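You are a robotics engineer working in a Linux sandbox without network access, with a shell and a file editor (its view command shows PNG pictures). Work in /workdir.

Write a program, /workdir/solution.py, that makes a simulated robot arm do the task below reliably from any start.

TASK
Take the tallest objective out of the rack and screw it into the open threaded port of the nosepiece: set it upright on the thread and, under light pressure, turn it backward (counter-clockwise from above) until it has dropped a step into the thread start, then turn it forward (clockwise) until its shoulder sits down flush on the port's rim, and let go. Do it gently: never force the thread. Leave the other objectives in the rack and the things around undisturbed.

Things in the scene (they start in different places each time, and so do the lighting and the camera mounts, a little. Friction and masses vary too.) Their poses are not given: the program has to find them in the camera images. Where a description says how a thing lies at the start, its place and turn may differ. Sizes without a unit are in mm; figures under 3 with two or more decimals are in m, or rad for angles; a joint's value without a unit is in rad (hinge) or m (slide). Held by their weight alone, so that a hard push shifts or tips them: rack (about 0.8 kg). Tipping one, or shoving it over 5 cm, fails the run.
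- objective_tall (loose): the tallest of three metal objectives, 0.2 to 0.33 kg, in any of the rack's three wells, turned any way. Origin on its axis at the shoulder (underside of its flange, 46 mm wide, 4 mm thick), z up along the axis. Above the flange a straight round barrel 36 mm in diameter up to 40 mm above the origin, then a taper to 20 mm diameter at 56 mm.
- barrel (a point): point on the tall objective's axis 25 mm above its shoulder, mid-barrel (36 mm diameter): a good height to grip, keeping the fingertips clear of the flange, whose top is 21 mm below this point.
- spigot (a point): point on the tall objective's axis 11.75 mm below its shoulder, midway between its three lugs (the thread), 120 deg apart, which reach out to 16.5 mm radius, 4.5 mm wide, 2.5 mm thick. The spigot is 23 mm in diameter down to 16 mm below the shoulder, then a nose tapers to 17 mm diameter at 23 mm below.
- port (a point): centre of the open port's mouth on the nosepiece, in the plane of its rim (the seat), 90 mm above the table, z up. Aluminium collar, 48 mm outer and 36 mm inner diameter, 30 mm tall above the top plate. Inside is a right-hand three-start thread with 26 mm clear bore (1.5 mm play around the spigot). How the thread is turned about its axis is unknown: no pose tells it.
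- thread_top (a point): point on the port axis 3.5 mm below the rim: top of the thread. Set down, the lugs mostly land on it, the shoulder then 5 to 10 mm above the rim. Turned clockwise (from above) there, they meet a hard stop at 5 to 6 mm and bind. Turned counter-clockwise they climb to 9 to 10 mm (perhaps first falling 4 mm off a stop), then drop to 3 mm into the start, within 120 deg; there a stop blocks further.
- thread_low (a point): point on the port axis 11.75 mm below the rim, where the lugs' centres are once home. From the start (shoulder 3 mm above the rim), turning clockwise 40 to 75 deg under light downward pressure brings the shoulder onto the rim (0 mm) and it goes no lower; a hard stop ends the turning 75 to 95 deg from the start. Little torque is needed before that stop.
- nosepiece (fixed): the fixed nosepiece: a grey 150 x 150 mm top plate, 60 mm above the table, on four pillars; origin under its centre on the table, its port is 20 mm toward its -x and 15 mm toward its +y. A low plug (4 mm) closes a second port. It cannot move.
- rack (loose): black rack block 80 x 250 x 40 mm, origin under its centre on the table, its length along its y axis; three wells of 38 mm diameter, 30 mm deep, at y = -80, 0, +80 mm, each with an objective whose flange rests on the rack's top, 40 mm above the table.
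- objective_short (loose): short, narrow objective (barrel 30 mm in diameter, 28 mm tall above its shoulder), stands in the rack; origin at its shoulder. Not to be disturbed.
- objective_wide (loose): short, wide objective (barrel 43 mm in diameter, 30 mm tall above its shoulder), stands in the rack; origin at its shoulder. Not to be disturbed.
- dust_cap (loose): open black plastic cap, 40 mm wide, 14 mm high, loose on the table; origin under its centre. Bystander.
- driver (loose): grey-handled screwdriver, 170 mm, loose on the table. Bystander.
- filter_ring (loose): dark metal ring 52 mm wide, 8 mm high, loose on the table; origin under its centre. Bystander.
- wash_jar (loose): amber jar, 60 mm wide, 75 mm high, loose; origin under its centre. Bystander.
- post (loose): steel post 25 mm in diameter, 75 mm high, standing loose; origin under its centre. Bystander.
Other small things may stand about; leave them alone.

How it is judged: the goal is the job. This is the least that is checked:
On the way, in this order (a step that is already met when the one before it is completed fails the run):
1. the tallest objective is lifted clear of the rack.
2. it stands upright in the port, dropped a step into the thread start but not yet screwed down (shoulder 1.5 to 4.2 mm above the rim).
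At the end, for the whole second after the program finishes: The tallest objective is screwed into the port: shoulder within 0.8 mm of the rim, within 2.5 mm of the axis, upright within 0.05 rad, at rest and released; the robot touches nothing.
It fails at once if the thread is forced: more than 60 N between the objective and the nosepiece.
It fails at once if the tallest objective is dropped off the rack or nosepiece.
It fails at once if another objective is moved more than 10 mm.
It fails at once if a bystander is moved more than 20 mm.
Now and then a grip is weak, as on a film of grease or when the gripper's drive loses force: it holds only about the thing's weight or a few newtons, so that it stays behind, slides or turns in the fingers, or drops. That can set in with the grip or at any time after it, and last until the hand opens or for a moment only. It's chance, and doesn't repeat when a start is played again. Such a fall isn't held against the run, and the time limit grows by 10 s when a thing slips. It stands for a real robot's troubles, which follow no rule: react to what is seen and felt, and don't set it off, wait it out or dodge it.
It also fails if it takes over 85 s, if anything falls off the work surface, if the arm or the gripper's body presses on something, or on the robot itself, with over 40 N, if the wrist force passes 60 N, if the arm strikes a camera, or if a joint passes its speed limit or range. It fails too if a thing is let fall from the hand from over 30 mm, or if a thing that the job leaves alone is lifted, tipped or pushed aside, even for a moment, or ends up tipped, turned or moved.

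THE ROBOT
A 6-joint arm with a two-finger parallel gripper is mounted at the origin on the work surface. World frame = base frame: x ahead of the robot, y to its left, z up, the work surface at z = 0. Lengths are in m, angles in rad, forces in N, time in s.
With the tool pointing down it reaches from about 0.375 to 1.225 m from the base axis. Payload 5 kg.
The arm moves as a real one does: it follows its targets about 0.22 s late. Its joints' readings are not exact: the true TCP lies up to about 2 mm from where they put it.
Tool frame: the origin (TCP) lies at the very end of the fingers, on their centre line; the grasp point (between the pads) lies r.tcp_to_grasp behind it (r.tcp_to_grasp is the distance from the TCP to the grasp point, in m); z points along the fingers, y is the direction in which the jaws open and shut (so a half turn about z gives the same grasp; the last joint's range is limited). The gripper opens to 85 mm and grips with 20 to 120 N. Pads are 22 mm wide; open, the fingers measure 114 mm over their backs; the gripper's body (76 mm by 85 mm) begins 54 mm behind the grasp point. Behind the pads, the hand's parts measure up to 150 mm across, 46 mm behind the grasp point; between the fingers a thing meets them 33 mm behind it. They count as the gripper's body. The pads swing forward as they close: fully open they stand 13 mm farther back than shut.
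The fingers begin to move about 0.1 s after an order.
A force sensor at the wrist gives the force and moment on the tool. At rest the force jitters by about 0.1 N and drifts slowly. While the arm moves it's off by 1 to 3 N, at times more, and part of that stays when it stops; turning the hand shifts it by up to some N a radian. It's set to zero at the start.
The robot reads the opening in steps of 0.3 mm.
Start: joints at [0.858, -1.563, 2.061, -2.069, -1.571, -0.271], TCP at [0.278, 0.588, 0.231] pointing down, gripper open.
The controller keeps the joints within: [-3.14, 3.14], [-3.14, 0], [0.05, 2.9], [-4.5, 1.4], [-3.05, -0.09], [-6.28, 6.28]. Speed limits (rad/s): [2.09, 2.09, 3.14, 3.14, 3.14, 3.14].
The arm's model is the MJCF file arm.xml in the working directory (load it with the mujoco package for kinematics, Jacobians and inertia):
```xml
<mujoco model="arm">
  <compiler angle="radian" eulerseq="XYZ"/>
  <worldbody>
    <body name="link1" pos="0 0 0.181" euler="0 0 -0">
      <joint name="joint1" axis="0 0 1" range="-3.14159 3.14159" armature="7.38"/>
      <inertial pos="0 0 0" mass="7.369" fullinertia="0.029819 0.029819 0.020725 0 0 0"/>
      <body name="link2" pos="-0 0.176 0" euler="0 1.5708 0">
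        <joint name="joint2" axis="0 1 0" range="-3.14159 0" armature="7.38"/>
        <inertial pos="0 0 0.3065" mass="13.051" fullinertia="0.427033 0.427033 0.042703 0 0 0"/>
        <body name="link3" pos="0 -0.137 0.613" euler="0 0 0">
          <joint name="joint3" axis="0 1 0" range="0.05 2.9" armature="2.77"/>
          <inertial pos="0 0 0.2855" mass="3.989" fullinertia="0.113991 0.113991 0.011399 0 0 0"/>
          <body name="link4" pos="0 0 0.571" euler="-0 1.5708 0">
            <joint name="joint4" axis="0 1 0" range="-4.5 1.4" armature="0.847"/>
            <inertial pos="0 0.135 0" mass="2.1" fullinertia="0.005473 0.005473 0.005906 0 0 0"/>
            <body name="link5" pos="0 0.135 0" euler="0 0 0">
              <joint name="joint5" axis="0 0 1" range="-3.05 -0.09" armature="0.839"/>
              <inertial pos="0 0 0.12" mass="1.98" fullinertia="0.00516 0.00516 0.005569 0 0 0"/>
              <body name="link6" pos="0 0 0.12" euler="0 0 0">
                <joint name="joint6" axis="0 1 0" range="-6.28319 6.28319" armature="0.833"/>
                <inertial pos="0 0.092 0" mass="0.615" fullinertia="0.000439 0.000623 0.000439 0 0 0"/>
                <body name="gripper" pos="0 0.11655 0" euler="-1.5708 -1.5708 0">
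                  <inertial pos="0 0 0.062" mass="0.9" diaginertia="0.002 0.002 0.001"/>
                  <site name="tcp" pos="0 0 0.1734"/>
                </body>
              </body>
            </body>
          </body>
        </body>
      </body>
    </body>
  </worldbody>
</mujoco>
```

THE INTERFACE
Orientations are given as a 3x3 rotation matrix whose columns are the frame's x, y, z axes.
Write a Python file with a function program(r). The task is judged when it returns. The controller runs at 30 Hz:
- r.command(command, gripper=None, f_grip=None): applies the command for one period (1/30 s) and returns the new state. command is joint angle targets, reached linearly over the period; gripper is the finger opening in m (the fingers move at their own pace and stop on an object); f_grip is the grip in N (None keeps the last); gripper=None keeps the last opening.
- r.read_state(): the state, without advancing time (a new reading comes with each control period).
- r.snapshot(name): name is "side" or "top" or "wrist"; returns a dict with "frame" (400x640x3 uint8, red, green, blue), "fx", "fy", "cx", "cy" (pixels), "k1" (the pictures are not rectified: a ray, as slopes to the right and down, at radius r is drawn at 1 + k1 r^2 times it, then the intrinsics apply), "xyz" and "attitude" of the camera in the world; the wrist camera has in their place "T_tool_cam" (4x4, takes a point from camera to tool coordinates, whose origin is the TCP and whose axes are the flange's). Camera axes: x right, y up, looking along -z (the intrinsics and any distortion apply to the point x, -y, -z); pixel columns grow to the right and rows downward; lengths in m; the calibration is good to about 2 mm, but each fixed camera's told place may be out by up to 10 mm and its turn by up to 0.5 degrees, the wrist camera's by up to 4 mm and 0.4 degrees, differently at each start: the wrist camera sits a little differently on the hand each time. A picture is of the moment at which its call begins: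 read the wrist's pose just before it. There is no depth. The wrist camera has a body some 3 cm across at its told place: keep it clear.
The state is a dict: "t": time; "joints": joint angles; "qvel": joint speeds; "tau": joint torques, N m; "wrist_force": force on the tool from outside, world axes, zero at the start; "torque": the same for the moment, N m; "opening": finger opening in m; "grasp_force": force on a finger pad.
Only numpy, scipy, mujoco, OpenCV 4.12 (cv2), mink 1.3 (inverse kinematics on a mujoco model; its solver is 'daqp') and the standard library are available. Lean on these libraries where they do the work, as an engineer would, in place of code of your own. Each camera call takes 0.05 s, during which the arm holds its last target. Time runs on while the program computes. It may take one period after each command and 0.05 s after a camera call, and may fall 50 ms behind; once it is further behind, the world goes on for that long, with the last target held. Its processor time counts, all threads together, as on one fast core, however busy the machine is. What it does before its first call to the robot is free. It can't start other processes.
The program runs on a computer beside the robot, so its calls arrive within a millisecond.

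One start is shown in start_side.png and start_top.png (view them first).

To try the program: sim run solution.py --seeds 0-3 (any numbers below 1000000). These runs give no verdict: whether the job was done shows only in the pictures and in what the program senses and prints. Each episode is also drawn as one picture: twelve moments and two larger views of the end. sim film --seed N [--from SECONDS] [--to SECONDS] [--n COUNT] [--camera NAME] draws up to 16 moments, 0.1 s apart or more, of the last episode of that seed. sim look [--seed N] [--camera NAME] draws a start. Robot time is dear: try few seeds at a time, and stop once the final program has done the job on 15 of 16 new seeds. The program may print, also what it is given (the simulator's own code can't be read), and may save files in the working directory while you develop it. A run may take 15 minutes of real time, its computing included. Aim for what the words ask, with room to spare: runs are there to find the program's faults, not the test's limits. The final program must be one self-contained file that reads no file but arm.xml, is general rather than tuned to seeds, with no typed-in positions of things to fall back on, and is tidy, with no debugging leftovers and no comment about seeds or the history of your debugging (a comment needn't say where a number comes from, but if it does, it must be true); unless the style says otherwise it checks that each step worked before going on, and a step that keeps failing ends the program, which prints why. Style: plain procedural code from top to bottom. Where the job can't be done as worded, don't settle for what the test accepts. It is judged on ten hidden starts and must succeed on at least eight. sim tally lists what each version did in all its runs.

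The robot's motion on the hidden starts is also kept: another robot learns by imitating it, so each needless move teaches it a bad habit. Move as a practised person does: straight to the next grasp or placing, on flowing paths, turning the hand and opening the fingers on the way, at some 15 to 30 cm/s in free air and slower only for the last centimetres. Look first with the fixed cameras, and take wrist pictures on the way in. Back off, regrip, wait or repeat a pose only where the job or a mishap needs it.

View /workdir/start_side.png

View /workdir/start_top.png

```bash
cd /workdir; ls -la; sim --help; sim run --help; sim look --help; sim film --help; nproc; python -V
```

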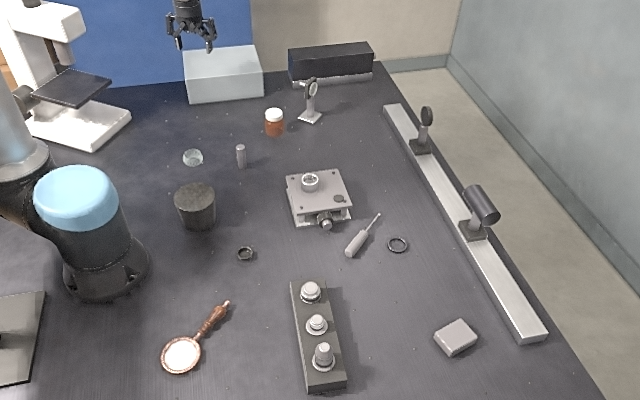

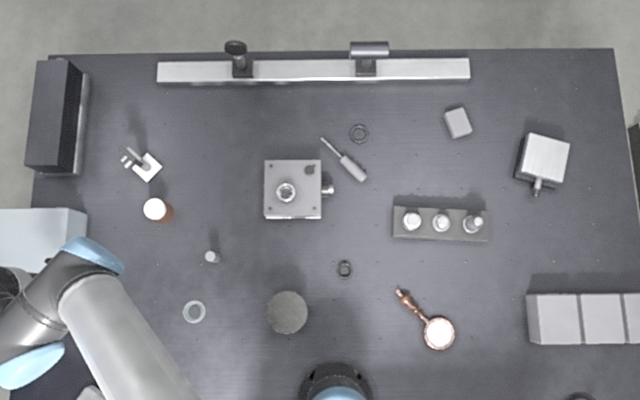

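```text
total 664
drwxr-xr-x  3 agent agent   4096 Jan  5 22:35 .
drwxr-xr-x 23 root  root    4096 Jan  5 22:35 ..
-rw-r--r--  1 agent agent   1916 Jan  1  1970 arm.xml
drwxr-xr-x  2 agent agent   4096 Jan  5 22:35 pics
-rw-r--r--  1 agent agent 345765 Jan  1  1970 start_side.png
-rw-r--r--  1 agent agent 314157 Jan  1  1970 start_top.png
usage: sim [-h] {run,look,film,tally} ...

positional arguments:
  {run,look,film,tally}

options:
  -h, --help            show this help message and exit
usage: sim run [-h] [--seeds SEEDS] [--film] program

positional arguments:
  program

options:
  -h, --help     show this help message and exit
  --seeds SEEDS
  --film
usage: sim look [-h] [--seed SEED] [--camera CAMERA]

options:
  -h, --help       show this help message and exit
  --seed SEED
  --camera CAMERA
usage: sim film [-h] [--seed SEED] [--from START] [--to STOP] [--n N]
                [--camera CAMERA]

options:
  -h, --help       show this help message and exit
  --seed SEED
  --from START
  --to STOP
  --n N
  --camera CAMERA
4
Python 3.13.15
```

```bash
cd /workdir; for s in 1 2 3 4 5 6; do sim look --seed $s --camera top; done; sim look --seed 1 --camera wrist; ls pics; sim tally
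```

```text
picture: /workdir/pics/look_1.png
picture: /workdir/pics/look_2.png
picture: /workdir/pics/look_3.png
picture: /workdir/pics/look_4.png
picture: /workdir/pics/look_5.png
picture: /workdir/pics/look_6.png
picture: /workdir/pics/look_7.png
look_1.png
look_2.png
look_3.png
look_4.png
look_5.png
look_6.png
look_7.png
no runs yet
```

```bash
cd /workdir; python -c "
import cv2,numpy as np
a=[cv2.imread(f'pics/look_{i}.png') for i in range(1,8)]
print([x.shape for x in a])
a.append(a[0]*0)
cv2.imwrite('m.png',np.vstack([np.hstack(a[i:i+2]) for i in range(0,8,2)]))"
```

View /workdir/m.png

```text
[(400, 640, 3), (400, 640, 3), (400, 640, 3), (400, 640, 3), (400, 640, 3), (400, 640, 3), (400, 640, 3)]
```

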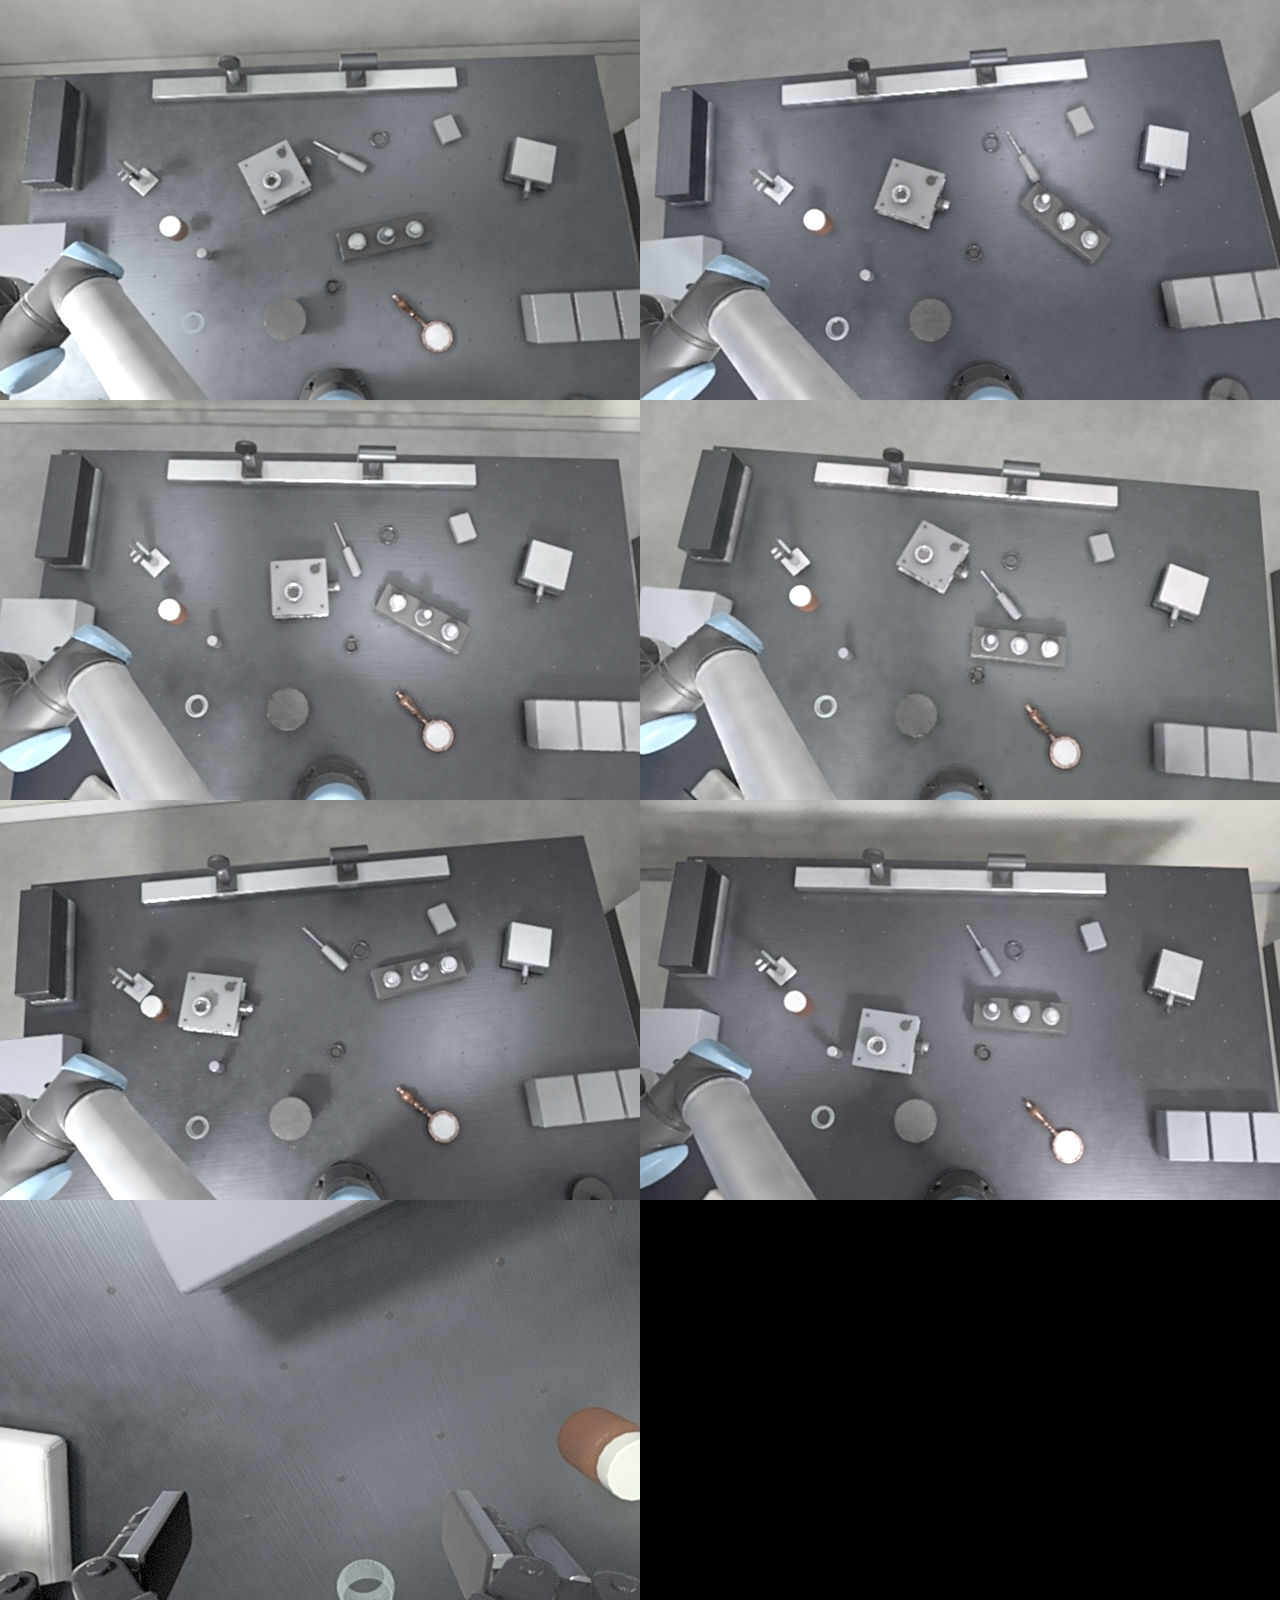

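```bash
cd /workdir; mkdir -p data; cat > grab.py <<'E'
import pickle, numpy as np, hashlib, os
def program(r):
    d={n:r.snapshot(n) for n in ("top","side","wrist")}
    d['state']=r.read_state()
    h=hashlib.md5(np.array(d['top']['xyz']).tobytes()).hexdigest()[:6]
    pickle.dump(d,open(f'data/start_{h}.pkl','wb'))
    print(h, r.tcp_to_grasp)
    if not os.path.exists('data/once'):
        open('data/once','w')
        for n in ("top","side","wrist"): print({k:v for k,v in d[n].items() if k!='frame'})
        print(d['state'])
E
time sim run grab.py --seeds 0-11; ls data pics
```

```text
seed 0: ran (1.45 s)
  peaks (forces smoothed over 0.04 s; joint_speed as a share of its limit): {'wrist_N': 0.02, 'joint_speed': 0.0}
  printed:
    8a90f1 0.0187
seed 1: ran (1.45 s)
  peaks (forces smoothed over 0.04 s; joint_speed as a share of its limit): {'wrist_N': 0.02, 'joint_speed': 0.0}
  printed:
    641378 0.0187
seed 2: ran (1.45 s)
  peaks (forces smoothed over 0.04 s; joint_speed as a share of its limit): {'wrist_N': 0.02, 'joint_speed': 0.0}
  printed:
    74c3f6 0.0187
seed 3: ran (1.45 s)
  peaks (forces smoothed over 0.04 s; joint_speed as a share of its limit): {'wrist_N': 0.02, 'joint_speed': 0.0}
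  printed:
    ac1158 0.0187
    {'fx': 442.30450178658907, 'fy': 442.30450178658907, 'cx': 317.045202170552, 'cy': 204.6746027870107, 'k1': -0.01596755570101222, 'xyz': array([0.2680015 , 0.03525087, 1.22413399]), 'attitude': array([[ 0.02314112,  0.98079626, -0.19365739],
           [-0.99972573,  0.02200519, -0.00801505],
           [-0.00359967,  0.19378975,  0.98103648]])}
    {'fx': 497.17952942209575, 'fy': 497.17952942209575, 'cx': 310.40312698994813, 'cy': 200.14032672261916, 'k1': 0.0423602304047922, 'xyz': array([ 0.27546185, -0.81161868,  0.96038702]), 'attitude': array([[ 0.9669044 ,  0.17444785, -0.18618224],
           [-0.25492144,  0.69066944, -0.67675017],
           [ 0.01053277,  0.70181456,  0.71228182]])}
    {'fx': 437.4602531855845, 'fy': 437.4602531855845, 'cx': 320.9467764729682, 'cy': 207.68696400824825, 'k1': -0.057223046212983686, 'T_tool_cam': array([[ 7.32240072e-04,  9.54322560e-01,  2.98777367e-01,
             7.63942309e-02],
           [ 9.99999577e-01, -5.32451333e-04, -7.50088420e-04,
            -1.33354506e-03],
           [-5.56741894e-04,  2.98777790e-01, -9.54322546e-01,
            -1.41617927e-01],
           [ 0.00000000e+00,  0.00000000e+00,  0.00000000e+00,
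             1.00000000e+00]])}
    {'t': 0.15, 'joints': array([ 0.8580003 , -1.56329084,  2.06120247, -2.06879812, -1.57079939,
           -0.2710071 ]), 'qvel': array([-0.00051521,  0.00014283,  0.00134768, -0.00064609,  0.00212567,
           -0.00067507]), 'tau': array([-5.77257174e-02, -4.22784620e+01, -4.14274389e+01, -4.18584286e+00,
           -4.63299959e-03,  3.05404764e-02]), 'wrist_force': array([ 0.02432129, -0.06082775, -0.08395854]), 'torque': array([-0.00469269, -0.01411774,  0.00397817]), 'grasp_force': 0.0, 'opening': 0.085544}
seed 4: ran (1.45 s)
  peaks (forces smoothed over 0.04 s; joint_speed as a share of its limit): {'wrist_N': 0.02, 'joint_speed': 0.0}
  printed:
    8ede0d 0.0187
seed 5: ran (1.45 s)
  peaks (forces smoothed over 0.04 s; joint_speed as a share of its limit): {'wrist_N': 0.02, 'joint_speed': 0.0}
  printed:
    96ba44 0.0187
seed 6: ran (1.45 s)
  peaks (forces smoothed over 0.04 s; joint_speed as a share of its limit): {'wrist_N': 0.02, 'joint_speed': 0.0}
  printed:
    9b3200 0.0187
seed 7: ran (1.45 s)
  peaks (forces smoothed over 0.04 s; joint_speed as a share of its limit): {'wrist_N': 0.02, 'joint_speed': 0.0}
  printed:
    1471db 0.0187
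seed 8: ran (1.45 s)
  peaks (forces smoothed over 0.04 s; joint_speed as a share of its limit): {'wrist_N': 0.02, 'joint_speed': 0.0}
  printed:
    d11701 0.0187
seed 9: ran (1.45 s)
  peaks (forces smoothed over 0.04 s; joint_speed as a share of its limit): {'wrist_N': 0.02, 'joint_speed': 0.0}
  printed:
    ec7ad8 0.0187
seed 10: ran (1.45 s)
  peaks (forces smoothed over 0.04 s; joint_speed as a share of its limit): {'wrist_N': 0.02, 'joint_speed': 0.0}
  printed:
    77e922 0.0187
seed 11: ran (1.45 s)
  peaks (forces smoothed over 0.04 s; joint_speed as a share of its limit): {'wrist_N': 0.02, 'joint_speed': 0.0}
  printed:
    150591 0.0187
12 run
data:
once
start_1471db.pkl
start_150591.pkl
start_641378.pkl
start_74c3f6.pkl
start_77e922.pkl
start_8a90f1.pkl
start_8ede0d.pkl
start_96ba44.pkl
start_9b3200.pkl
start_ac1158.pkl
start_d11701.pkl
start_ec7ad8.pkl

pics:
look_1.png
look_2.png
look_3.png
look_4.png
look_5.png
look_6.png
look_7.png

real	0m15.838s
user	0m0.029s
sys	0m0.004s
```

```bash
cd /workdir; i=0; for h in 8a90f1 641378 74c3f6 ac1158 8ede0d 96ba44 9b3200 1471db d11701 ec7ad8 77e922 150591; do mv data/start_$h.pkl data/s$i.pkl; echo $h $i >> data/ids; i=$((i+1)); done
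cat > v1.py <<'E'
import pickle,numpy as np,cv2,mujoco
m=mujoco.MjModel.from_xml_path('arm.xml');d=mujoco.MjData(m);d.qpos[:]=[0.858, -1.563, 2.061, -2.069, -1.571, -0.271];mujoco.mj_forward(m,d);print(d.site_xpos,d.site_xmat.reshape(3,3).round(3))
def proj(c,P):
    p=(P-c['xyz'])@c['attitude'];x=p[...,0]/-p[...,2];y=p[...,1]/p[...,2];s=1+c['k1']*(x*x+y*y)
    return np.stack([c['fx']*x*s+c['cx'],c['fy']*y*s+c['cy']],-1).astype(np.float32)
rows=[]
for s in range(12):
    D=pickle.load(open(f'data/s{s}.pkl','rb'))
    print(D['wrist']['T_tool_cam'][:3,3],D['wrist']['T_tool_cam'][:3,2],D['wrist']['fx'],D['top']['xyz'],D['side']['xyz'])
    X,Y=np.meshgrid(np.arange(.78,.28,-.002),np.arange(.45,-.5,-.002),indexing='ij')
    P=np.stack([X,Y,X*0+.05],-1)
    rows.append(np.hstack([cv2.remap(D[n]['frame'][...,::-1],proj(D[n],P),None,cv2.INTER_CUBIC) for n in('top','side')]))
cv2.imwrite('m.png',np.hstack([np.vstack(rows[:6]),np.vstack(rows[6:])]))
E
python v1.py
```

View /workdir/m.png

```text
[[0.27809795 0.5877061  0.23130384]] [[ 0.428  0.904  0.   ]
 [ 0.904 -0.428  0.   ]
 [ 0.     0.    -1.   ]]
[ 0.07639412 -0.00133105 -0.14161722] [ 2.98777367e-01 -7.50088420e-04 -9.54322546e-01] 437.4602531855845 [0.26295438 0.02467523 1.19640567] [ 0.29600473 -0.8393075   0.95780472]
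[ 0.07639459 -0.00133499 -0.14161834] [ 2.98777367e-01 -7.50088420e-04 -9.54322546e-01] 437.4602531855845 [0.24050126 0.03675772 1.21428909] [ 0.29568302 -0.8253944   0.97270377]
[ 0.07639145 -0.00133971 -0.14161973] [ 2.98777367e-01 -7.50088420e-04 -9.54322546e-01] 437.4602531855845 [0.25543722 0.0518001  1.22406749] [ 0.29306306 -0.81899896  0.99516789]
[ 0.07639423 -0.00133355 -0.14161793] [ 2.98777367e-01 -7.50088420e-04 -9.54322546e-01] 437.4602531855845 [0.2680015  0.03525087 1.22413399] [ 0.27546185 -0.81161868  0.96038702]
[ 0.07639536 -0.00133513 -0.14161837] [ 2.98777367e-01 -7.50088420e-04 -9.54322546e-01] 437.4602531855845 [0.24237761 0.02307407 1.21592969] [ 0.31113139 -0.85391473  0.98735821]
[ 0.07639128 -0.00133718 -0.141619  ] [ 2.98777367e-01 -7.50088420e-04 -9.54322546e-01] 437.4602531855845 [0.25253148 0.04729532 1.20477781] [ 0.2765075  -0.8290975   0.98036838]
[ 0.0763949  -0.0013344  -0.14161816] [ 2.98777367e-01 -7.50088420e-04 -9.54322546e-01] 437.4602531855845 [0.27792935 0.02229602 1.21004797] [ 0.29451533 -0.83499163  0.9742166 ]
[ 0.07639751 -0.00133776 -0.1416191 ] [ 2.98777367e-01 -7.50088420e-04 -9.54322546e-01] 437.4602531855845 [0.23629191 0.02521665 1.199341  ] [ 0.27658474 -0.84133873  0.98068095]
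[ 0.07639262 -0.00134007 -0.14161982] [ 2.98777367e-01 -7.50088420e-04 -9.54322546e-01] 437.4602531855845 [0.27444267 0.04200768 1.21351801] [ 0.30948896 -0.83986872  0.99921316]
[ 0.07638837 -0.00133777 -0.14161921] [ 2.98777367e-01 -7.50088420e-04 -9.54322546e-01] 437.4602531855845 [0.25547648 0.03698911 1.22095283] [ 0.30837473 -0.82149298  0.97914487]
[ 0.07639285 -0.00133323 -0.14161785] [ 2.98777367e-01 -7.50088420e-04 -9.54322546e-01] 437.4602531855845 [0.27968818 0.02334893 1.22538804] [ 0.3127434  -0.81701594  0.99945576]
[ 0.07639347 -0.00134218 -0.14162042] [ 2.98777367e-01 -7.50088420e-04 -9.54322546e-01] 437.4602531855845 [0.24735845 0.02722849 1.22648143] [ 0.30417005 -0.84177163  1.0047158 ]
```

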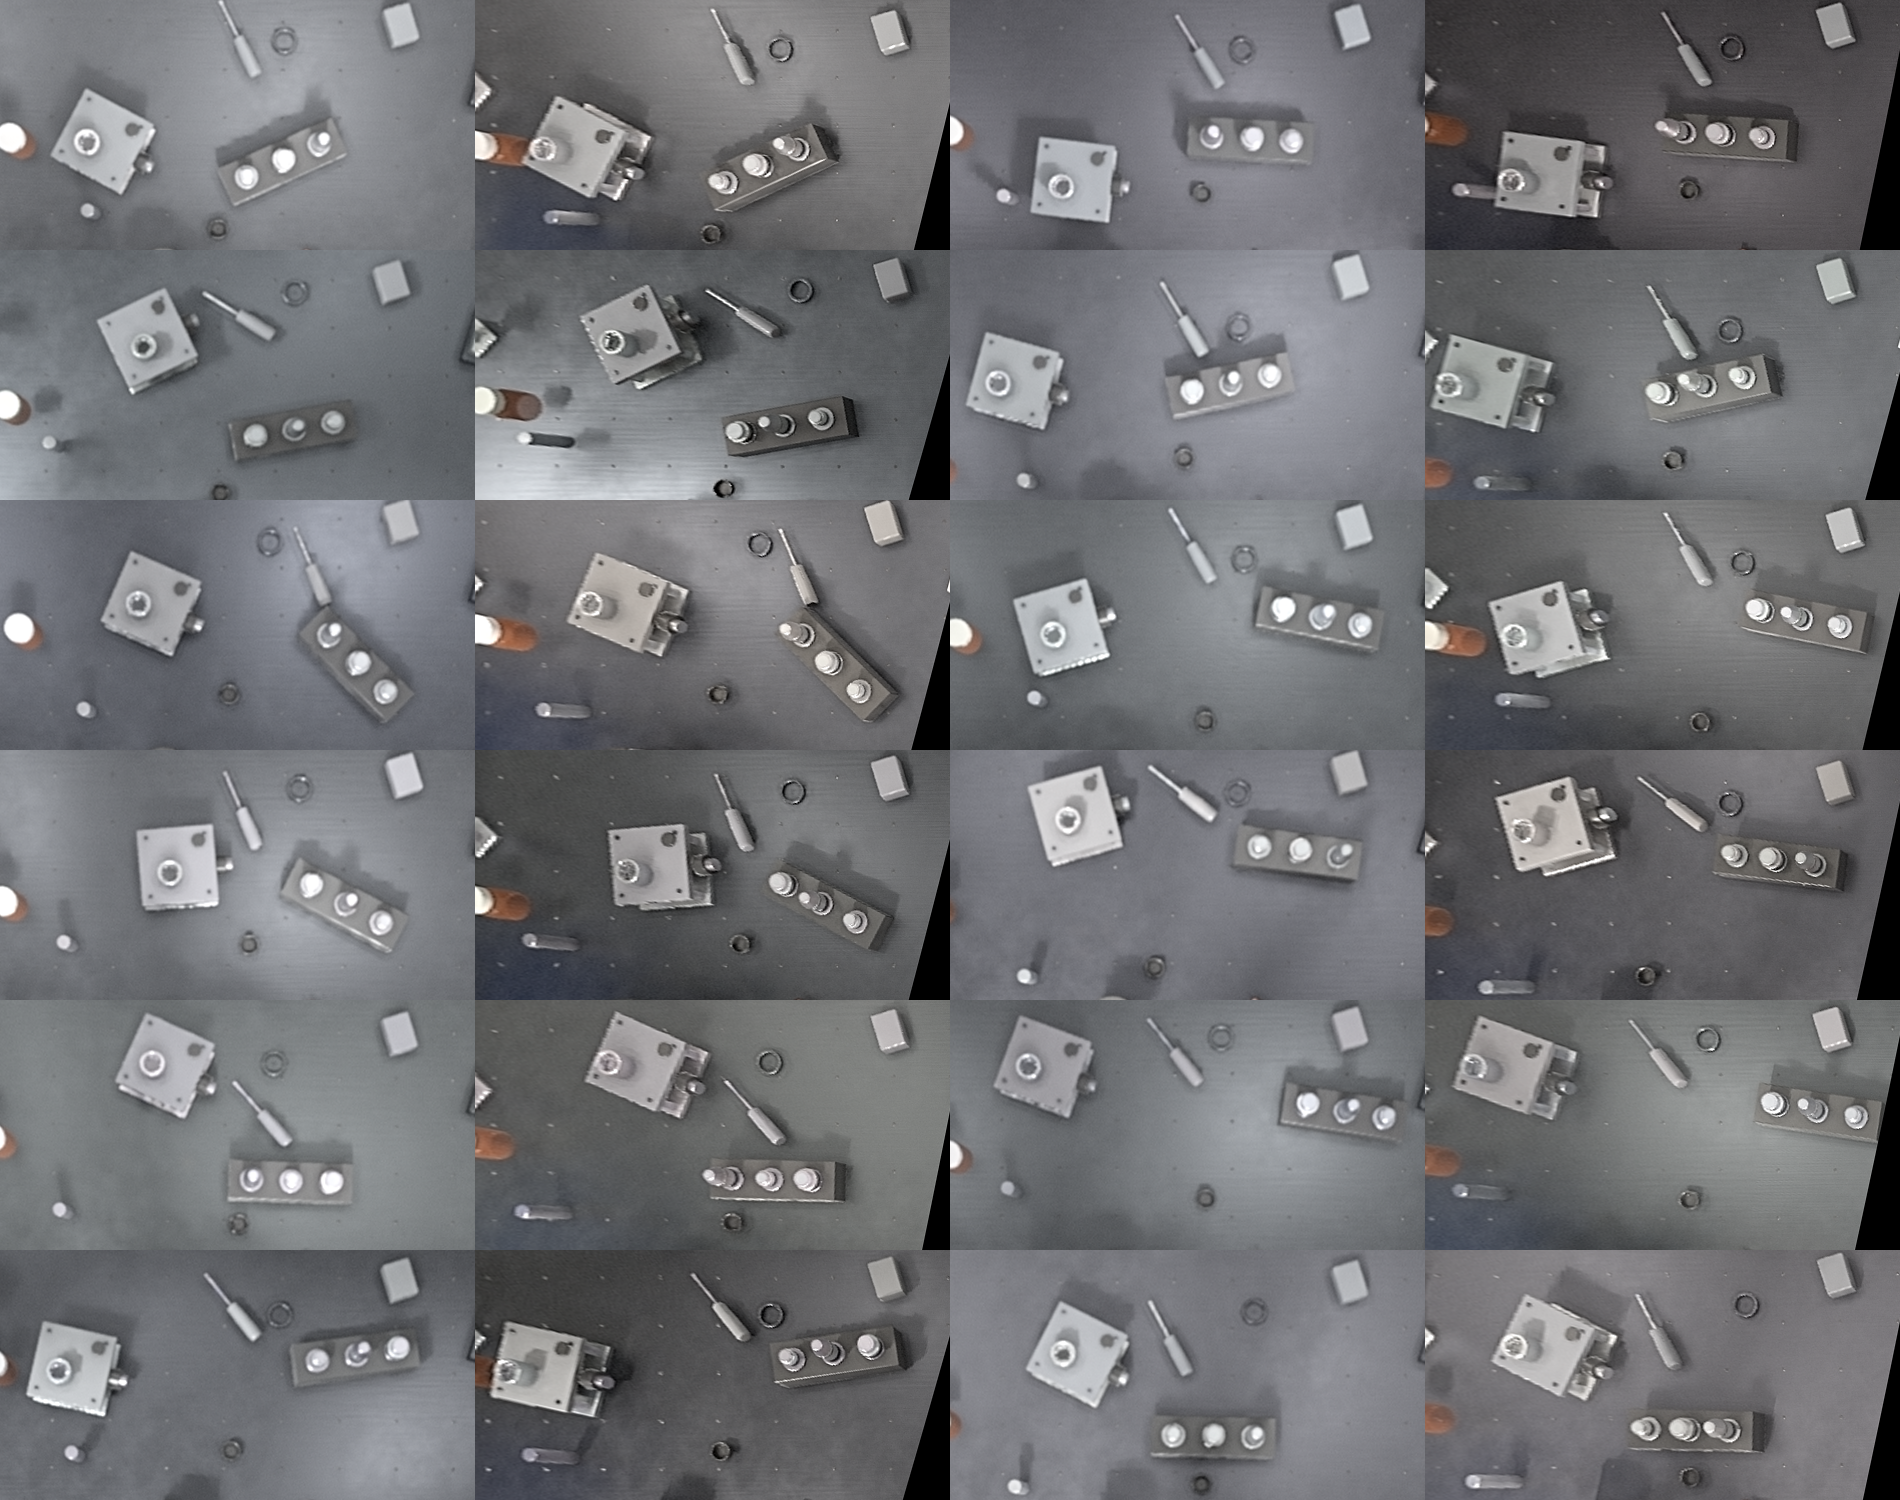

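```bash
cd /workdir; cat > base.py <<'E'
import itertools, cv2, mujoco, numpy as np
from scipy.spatial.transform import Rotation
cv2.setNumThreads(1)
DT=1/30
MODEL=mujoco.MjModel.from_xml_path('arm.xml');DATA=mujoco.MjData(MODEL)
def fk(q):
    DATA.qpos[:]=q; mujoco.mj_kinematics(MODEL,DATA)
    return DATA.site_xpos[0].copy(),DATA.site_xmat[0].reshape(3,3).copy()
def down(yaw):
    c,s=np.cos(yaw),np.sin(yaw)
    return np.array([[c,s,0],[s,-c,0],[0,0,-1.]])
def ik(p,R,q):
    q=q.copy();J=np.zeros((6,6))
    for _ in range(20):
        p0,R0=fk(q);e=np.r_[p-p0,cv2.Rodrigues(R@R0.T)[0].ravel()]
        if np.abs(e).max()<1e-7:break
        mujoco.mj_comPos(MODEL,DATA);mujoco.mj_jacSite(MODEL,DATA,J[:3],J[3:],0)
        q+=np.linalg.solve(J,e)
    return q
def proj(c,P):
    p=(P-c['xyz'])@c['attitude'];x=p[...,0]/-p[...,2];y=p[...,1]/p[...,2];s=1+c['k1']*(x*x+y*y)
    return np.stack([c['fx']*x*s+c['cx'],c['fy']*y*s+c['cy']],-1)
def grey(c): return cv2.cvtColor(c['frame'],cv2.COLOR_RGB2GRAY).astype(np.float32)
def plan(c,xs,ys,z):
    X,Y=np.meshgrid(xs,ys,indexing='ij')
    return cv2.remap(grey(c),proj(c,np.stack([X,Y,X*0+z],-1)).astype(np.float32),None,cv2.INTER_LINEAR,borderMode=cv2.BORDER_REPLICATE)
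def soft(d): return np.clip(.5-d/.004,0,1)
def nose_pat(x,y):
    r=np.hypot(x+.02,y-.015)
    return soft(np.maximum(abs(x),abs(y))-.075)+.5*soft(abs(r-.021)-.003)-.3*soft(r-.013)-.8*soft(np.hypot(x-.048,y+.045)-.013)
def rack_pat(x,y):
    return sum(soft(np.hypot(x,y-w)-.019) for w in(-.08,0,.08))-.2*soft(np.maximum(abs(x)-.04,abs(y)-.125))
def match(c,pat,half,z,xs,ys,yaws):
    step=xs[1]-xs[0];n=round(half/step);im=plan(c,xs,ys,z)
    u,v=np.mgrid[-n:n+1,-n:n+1].astype(np.float32)*np.float32(step);best=(-1,)
    for a in yaws:
        co,s=np.cos(a),np.sin(a)
        _,sc,_,(j,i)=cv2.minMaxLoc(cv2.matchTemplate(im,pat(co*u+s*v,co*v-s*u).astype(np.float32),cv2.TM_CCOEFF_NORMED))
        best=max(best,(sc,xs[i+n],ys[j+n],a))
    return best
def find(c,pat,half,z,turn):
    sc,x,y,a=match(c,pat,half,z,np.arange(.18,.95,.005),np.arange(-.65,.65,.005),np.arange(0,turn,.13))
    g=np.arange(-half-.012,half+.012,.002)
    return match(c,pat,half,z,x+g,y+g,[a+d+k for d in np.arange(-.09,.1,.03) for k in (np.arange(4)*np.pi/2 if turn>4 else [0])])
E
cat > v2.py <<'E'
from base import *
import pickle,time
rows=[]
for s in range(12):
    D=pickle.load(open(f'data/s{s}.pkl','rb'));t=time.time()
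    n=find(D['top'],nose_pat,.11,.06,6.28);k=find(D['top'],rack_pat,.125,.065,3.14)
    print(s,np.round(n,3),np.round(k,3),time.time()-t, np.round(find(D['side'],nose_pat,.11,.06,6.28),3),np.round(find(D['side'],rack_pat,.125,.065,3.14),3))
    row=[]
    for cam in('top','side'):
      for o in (n,k):
        u=proj(D[cam],np.array([o[1],o[2],.06]))
        row.append(cv2.resize(cv2.getRectSubPix(D[cam]['frame'][...,::-1].copy(),(110,110),tuple(u)),None,fx=4,fy=4,interpolation=cv2.INTER_CUBIC))
    rows.append(np.hstack(row))
cv2.imwrite('m.png',np.vstack([rows[i] for i in(1,2,5,10)]))
E
python v2.py
```

View /workdir/m.png

```text
0 [0.844 0.498 0.245 5.78 ] [ 0.615  0.459 -0.114  0.45 ] 0.19677996635437012 [0.799 0.485 0.242 5.79 ] [ 0.502  0.449 -0.118  0.49 ]
1 [0.853 0.603 0.157 0.45 ] [ 0.729  0.421 -0.134  0.19 ] 0.18414926528930664 [0.626 0.61  0.13  0.45 ] [ 0.303  0.426 -0.163  0.16 ]
2 [0.852 0.575 0.148 5.88 ] [ 0.632  0.452 -0.264  2.31 ] 0.15259265899658203 [0.8   0.575 0.157 5.88 ] [ 0.433  0.454 -0.257  2.4  ]
3 [0.838 0.547 0.095 0.07 ] [ 0.538  0.473 -0.241  2.66 ] 0.11037755012512207 [0.856 0.547 0.092 0.07 ] [ 0.47   0.471 -0.239  2.63 ]
4 [0.818 0.648 0.12  5.88 ] [ 0.576  0.416 -0.129  3.12 ] 0.11650514602661133 [0.846 0.653 0.118 5.88 ] [ 0.399  0.423 -0.139  0.   ]
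5 [0.83  0.54  0.307 6.08 ] [ 0.537  0.567 -0.261  0.16 ] 0.10597777366638184 [0.855 0.543 0.317 6.08 ] [ 0.494  0.574 -0.261  0.16 ]
6 [0.89  0.42  0.203 6.17 ] [ 0.638  0.499 -0.154  3.09 ] 0.1079874038696289 [0.81  0.43  0.213 6.17 ] [ 0.469  0.511 -0.144  3.06 ]
7 [0.839 0.518 0.323 6.01 ] [ 0.502  0.511 -0.111  0.19 ] 0.10832524299621582 [0.793 0.515 0.33  6.01 ] [ 0.413  0.509 -0.104  0.2  ]
8 [0.828 0.518 0.225 0.29 ] [ 0.61   0.546 -0.291  2.93 ] 0.10398030281066895 [0.836 0.522 0.217 0.29 ] [ 0.511  0.544 -0.301  2.96 ]
9 [0.832 0.65  0.2   0.26 ] [ 0.542  0.579 -0.246  3.12 ] 0.1093437671661377 [0.823 0.628 0.203 0.29 ] [ 0.505  0.562 -0.246  3.06 ]
10 [0.812 0.647 0.263 5.95 ] [ 0.558  0.558 -0.341  2.99 ] 0.10745048522949219 [0.839 0.647 0.283 5.92 ] [ 0.502  0.557 -0.331  2.99 ]
11 [0.829 0.572 0.197 5.82 ] [ 0.668  0.409 -0.074  0.03 ] 0.10738325119018555 [0.788 0.587 0.205 5.82 ] [ 0.46   0.422 -0.071  0.   ]
```

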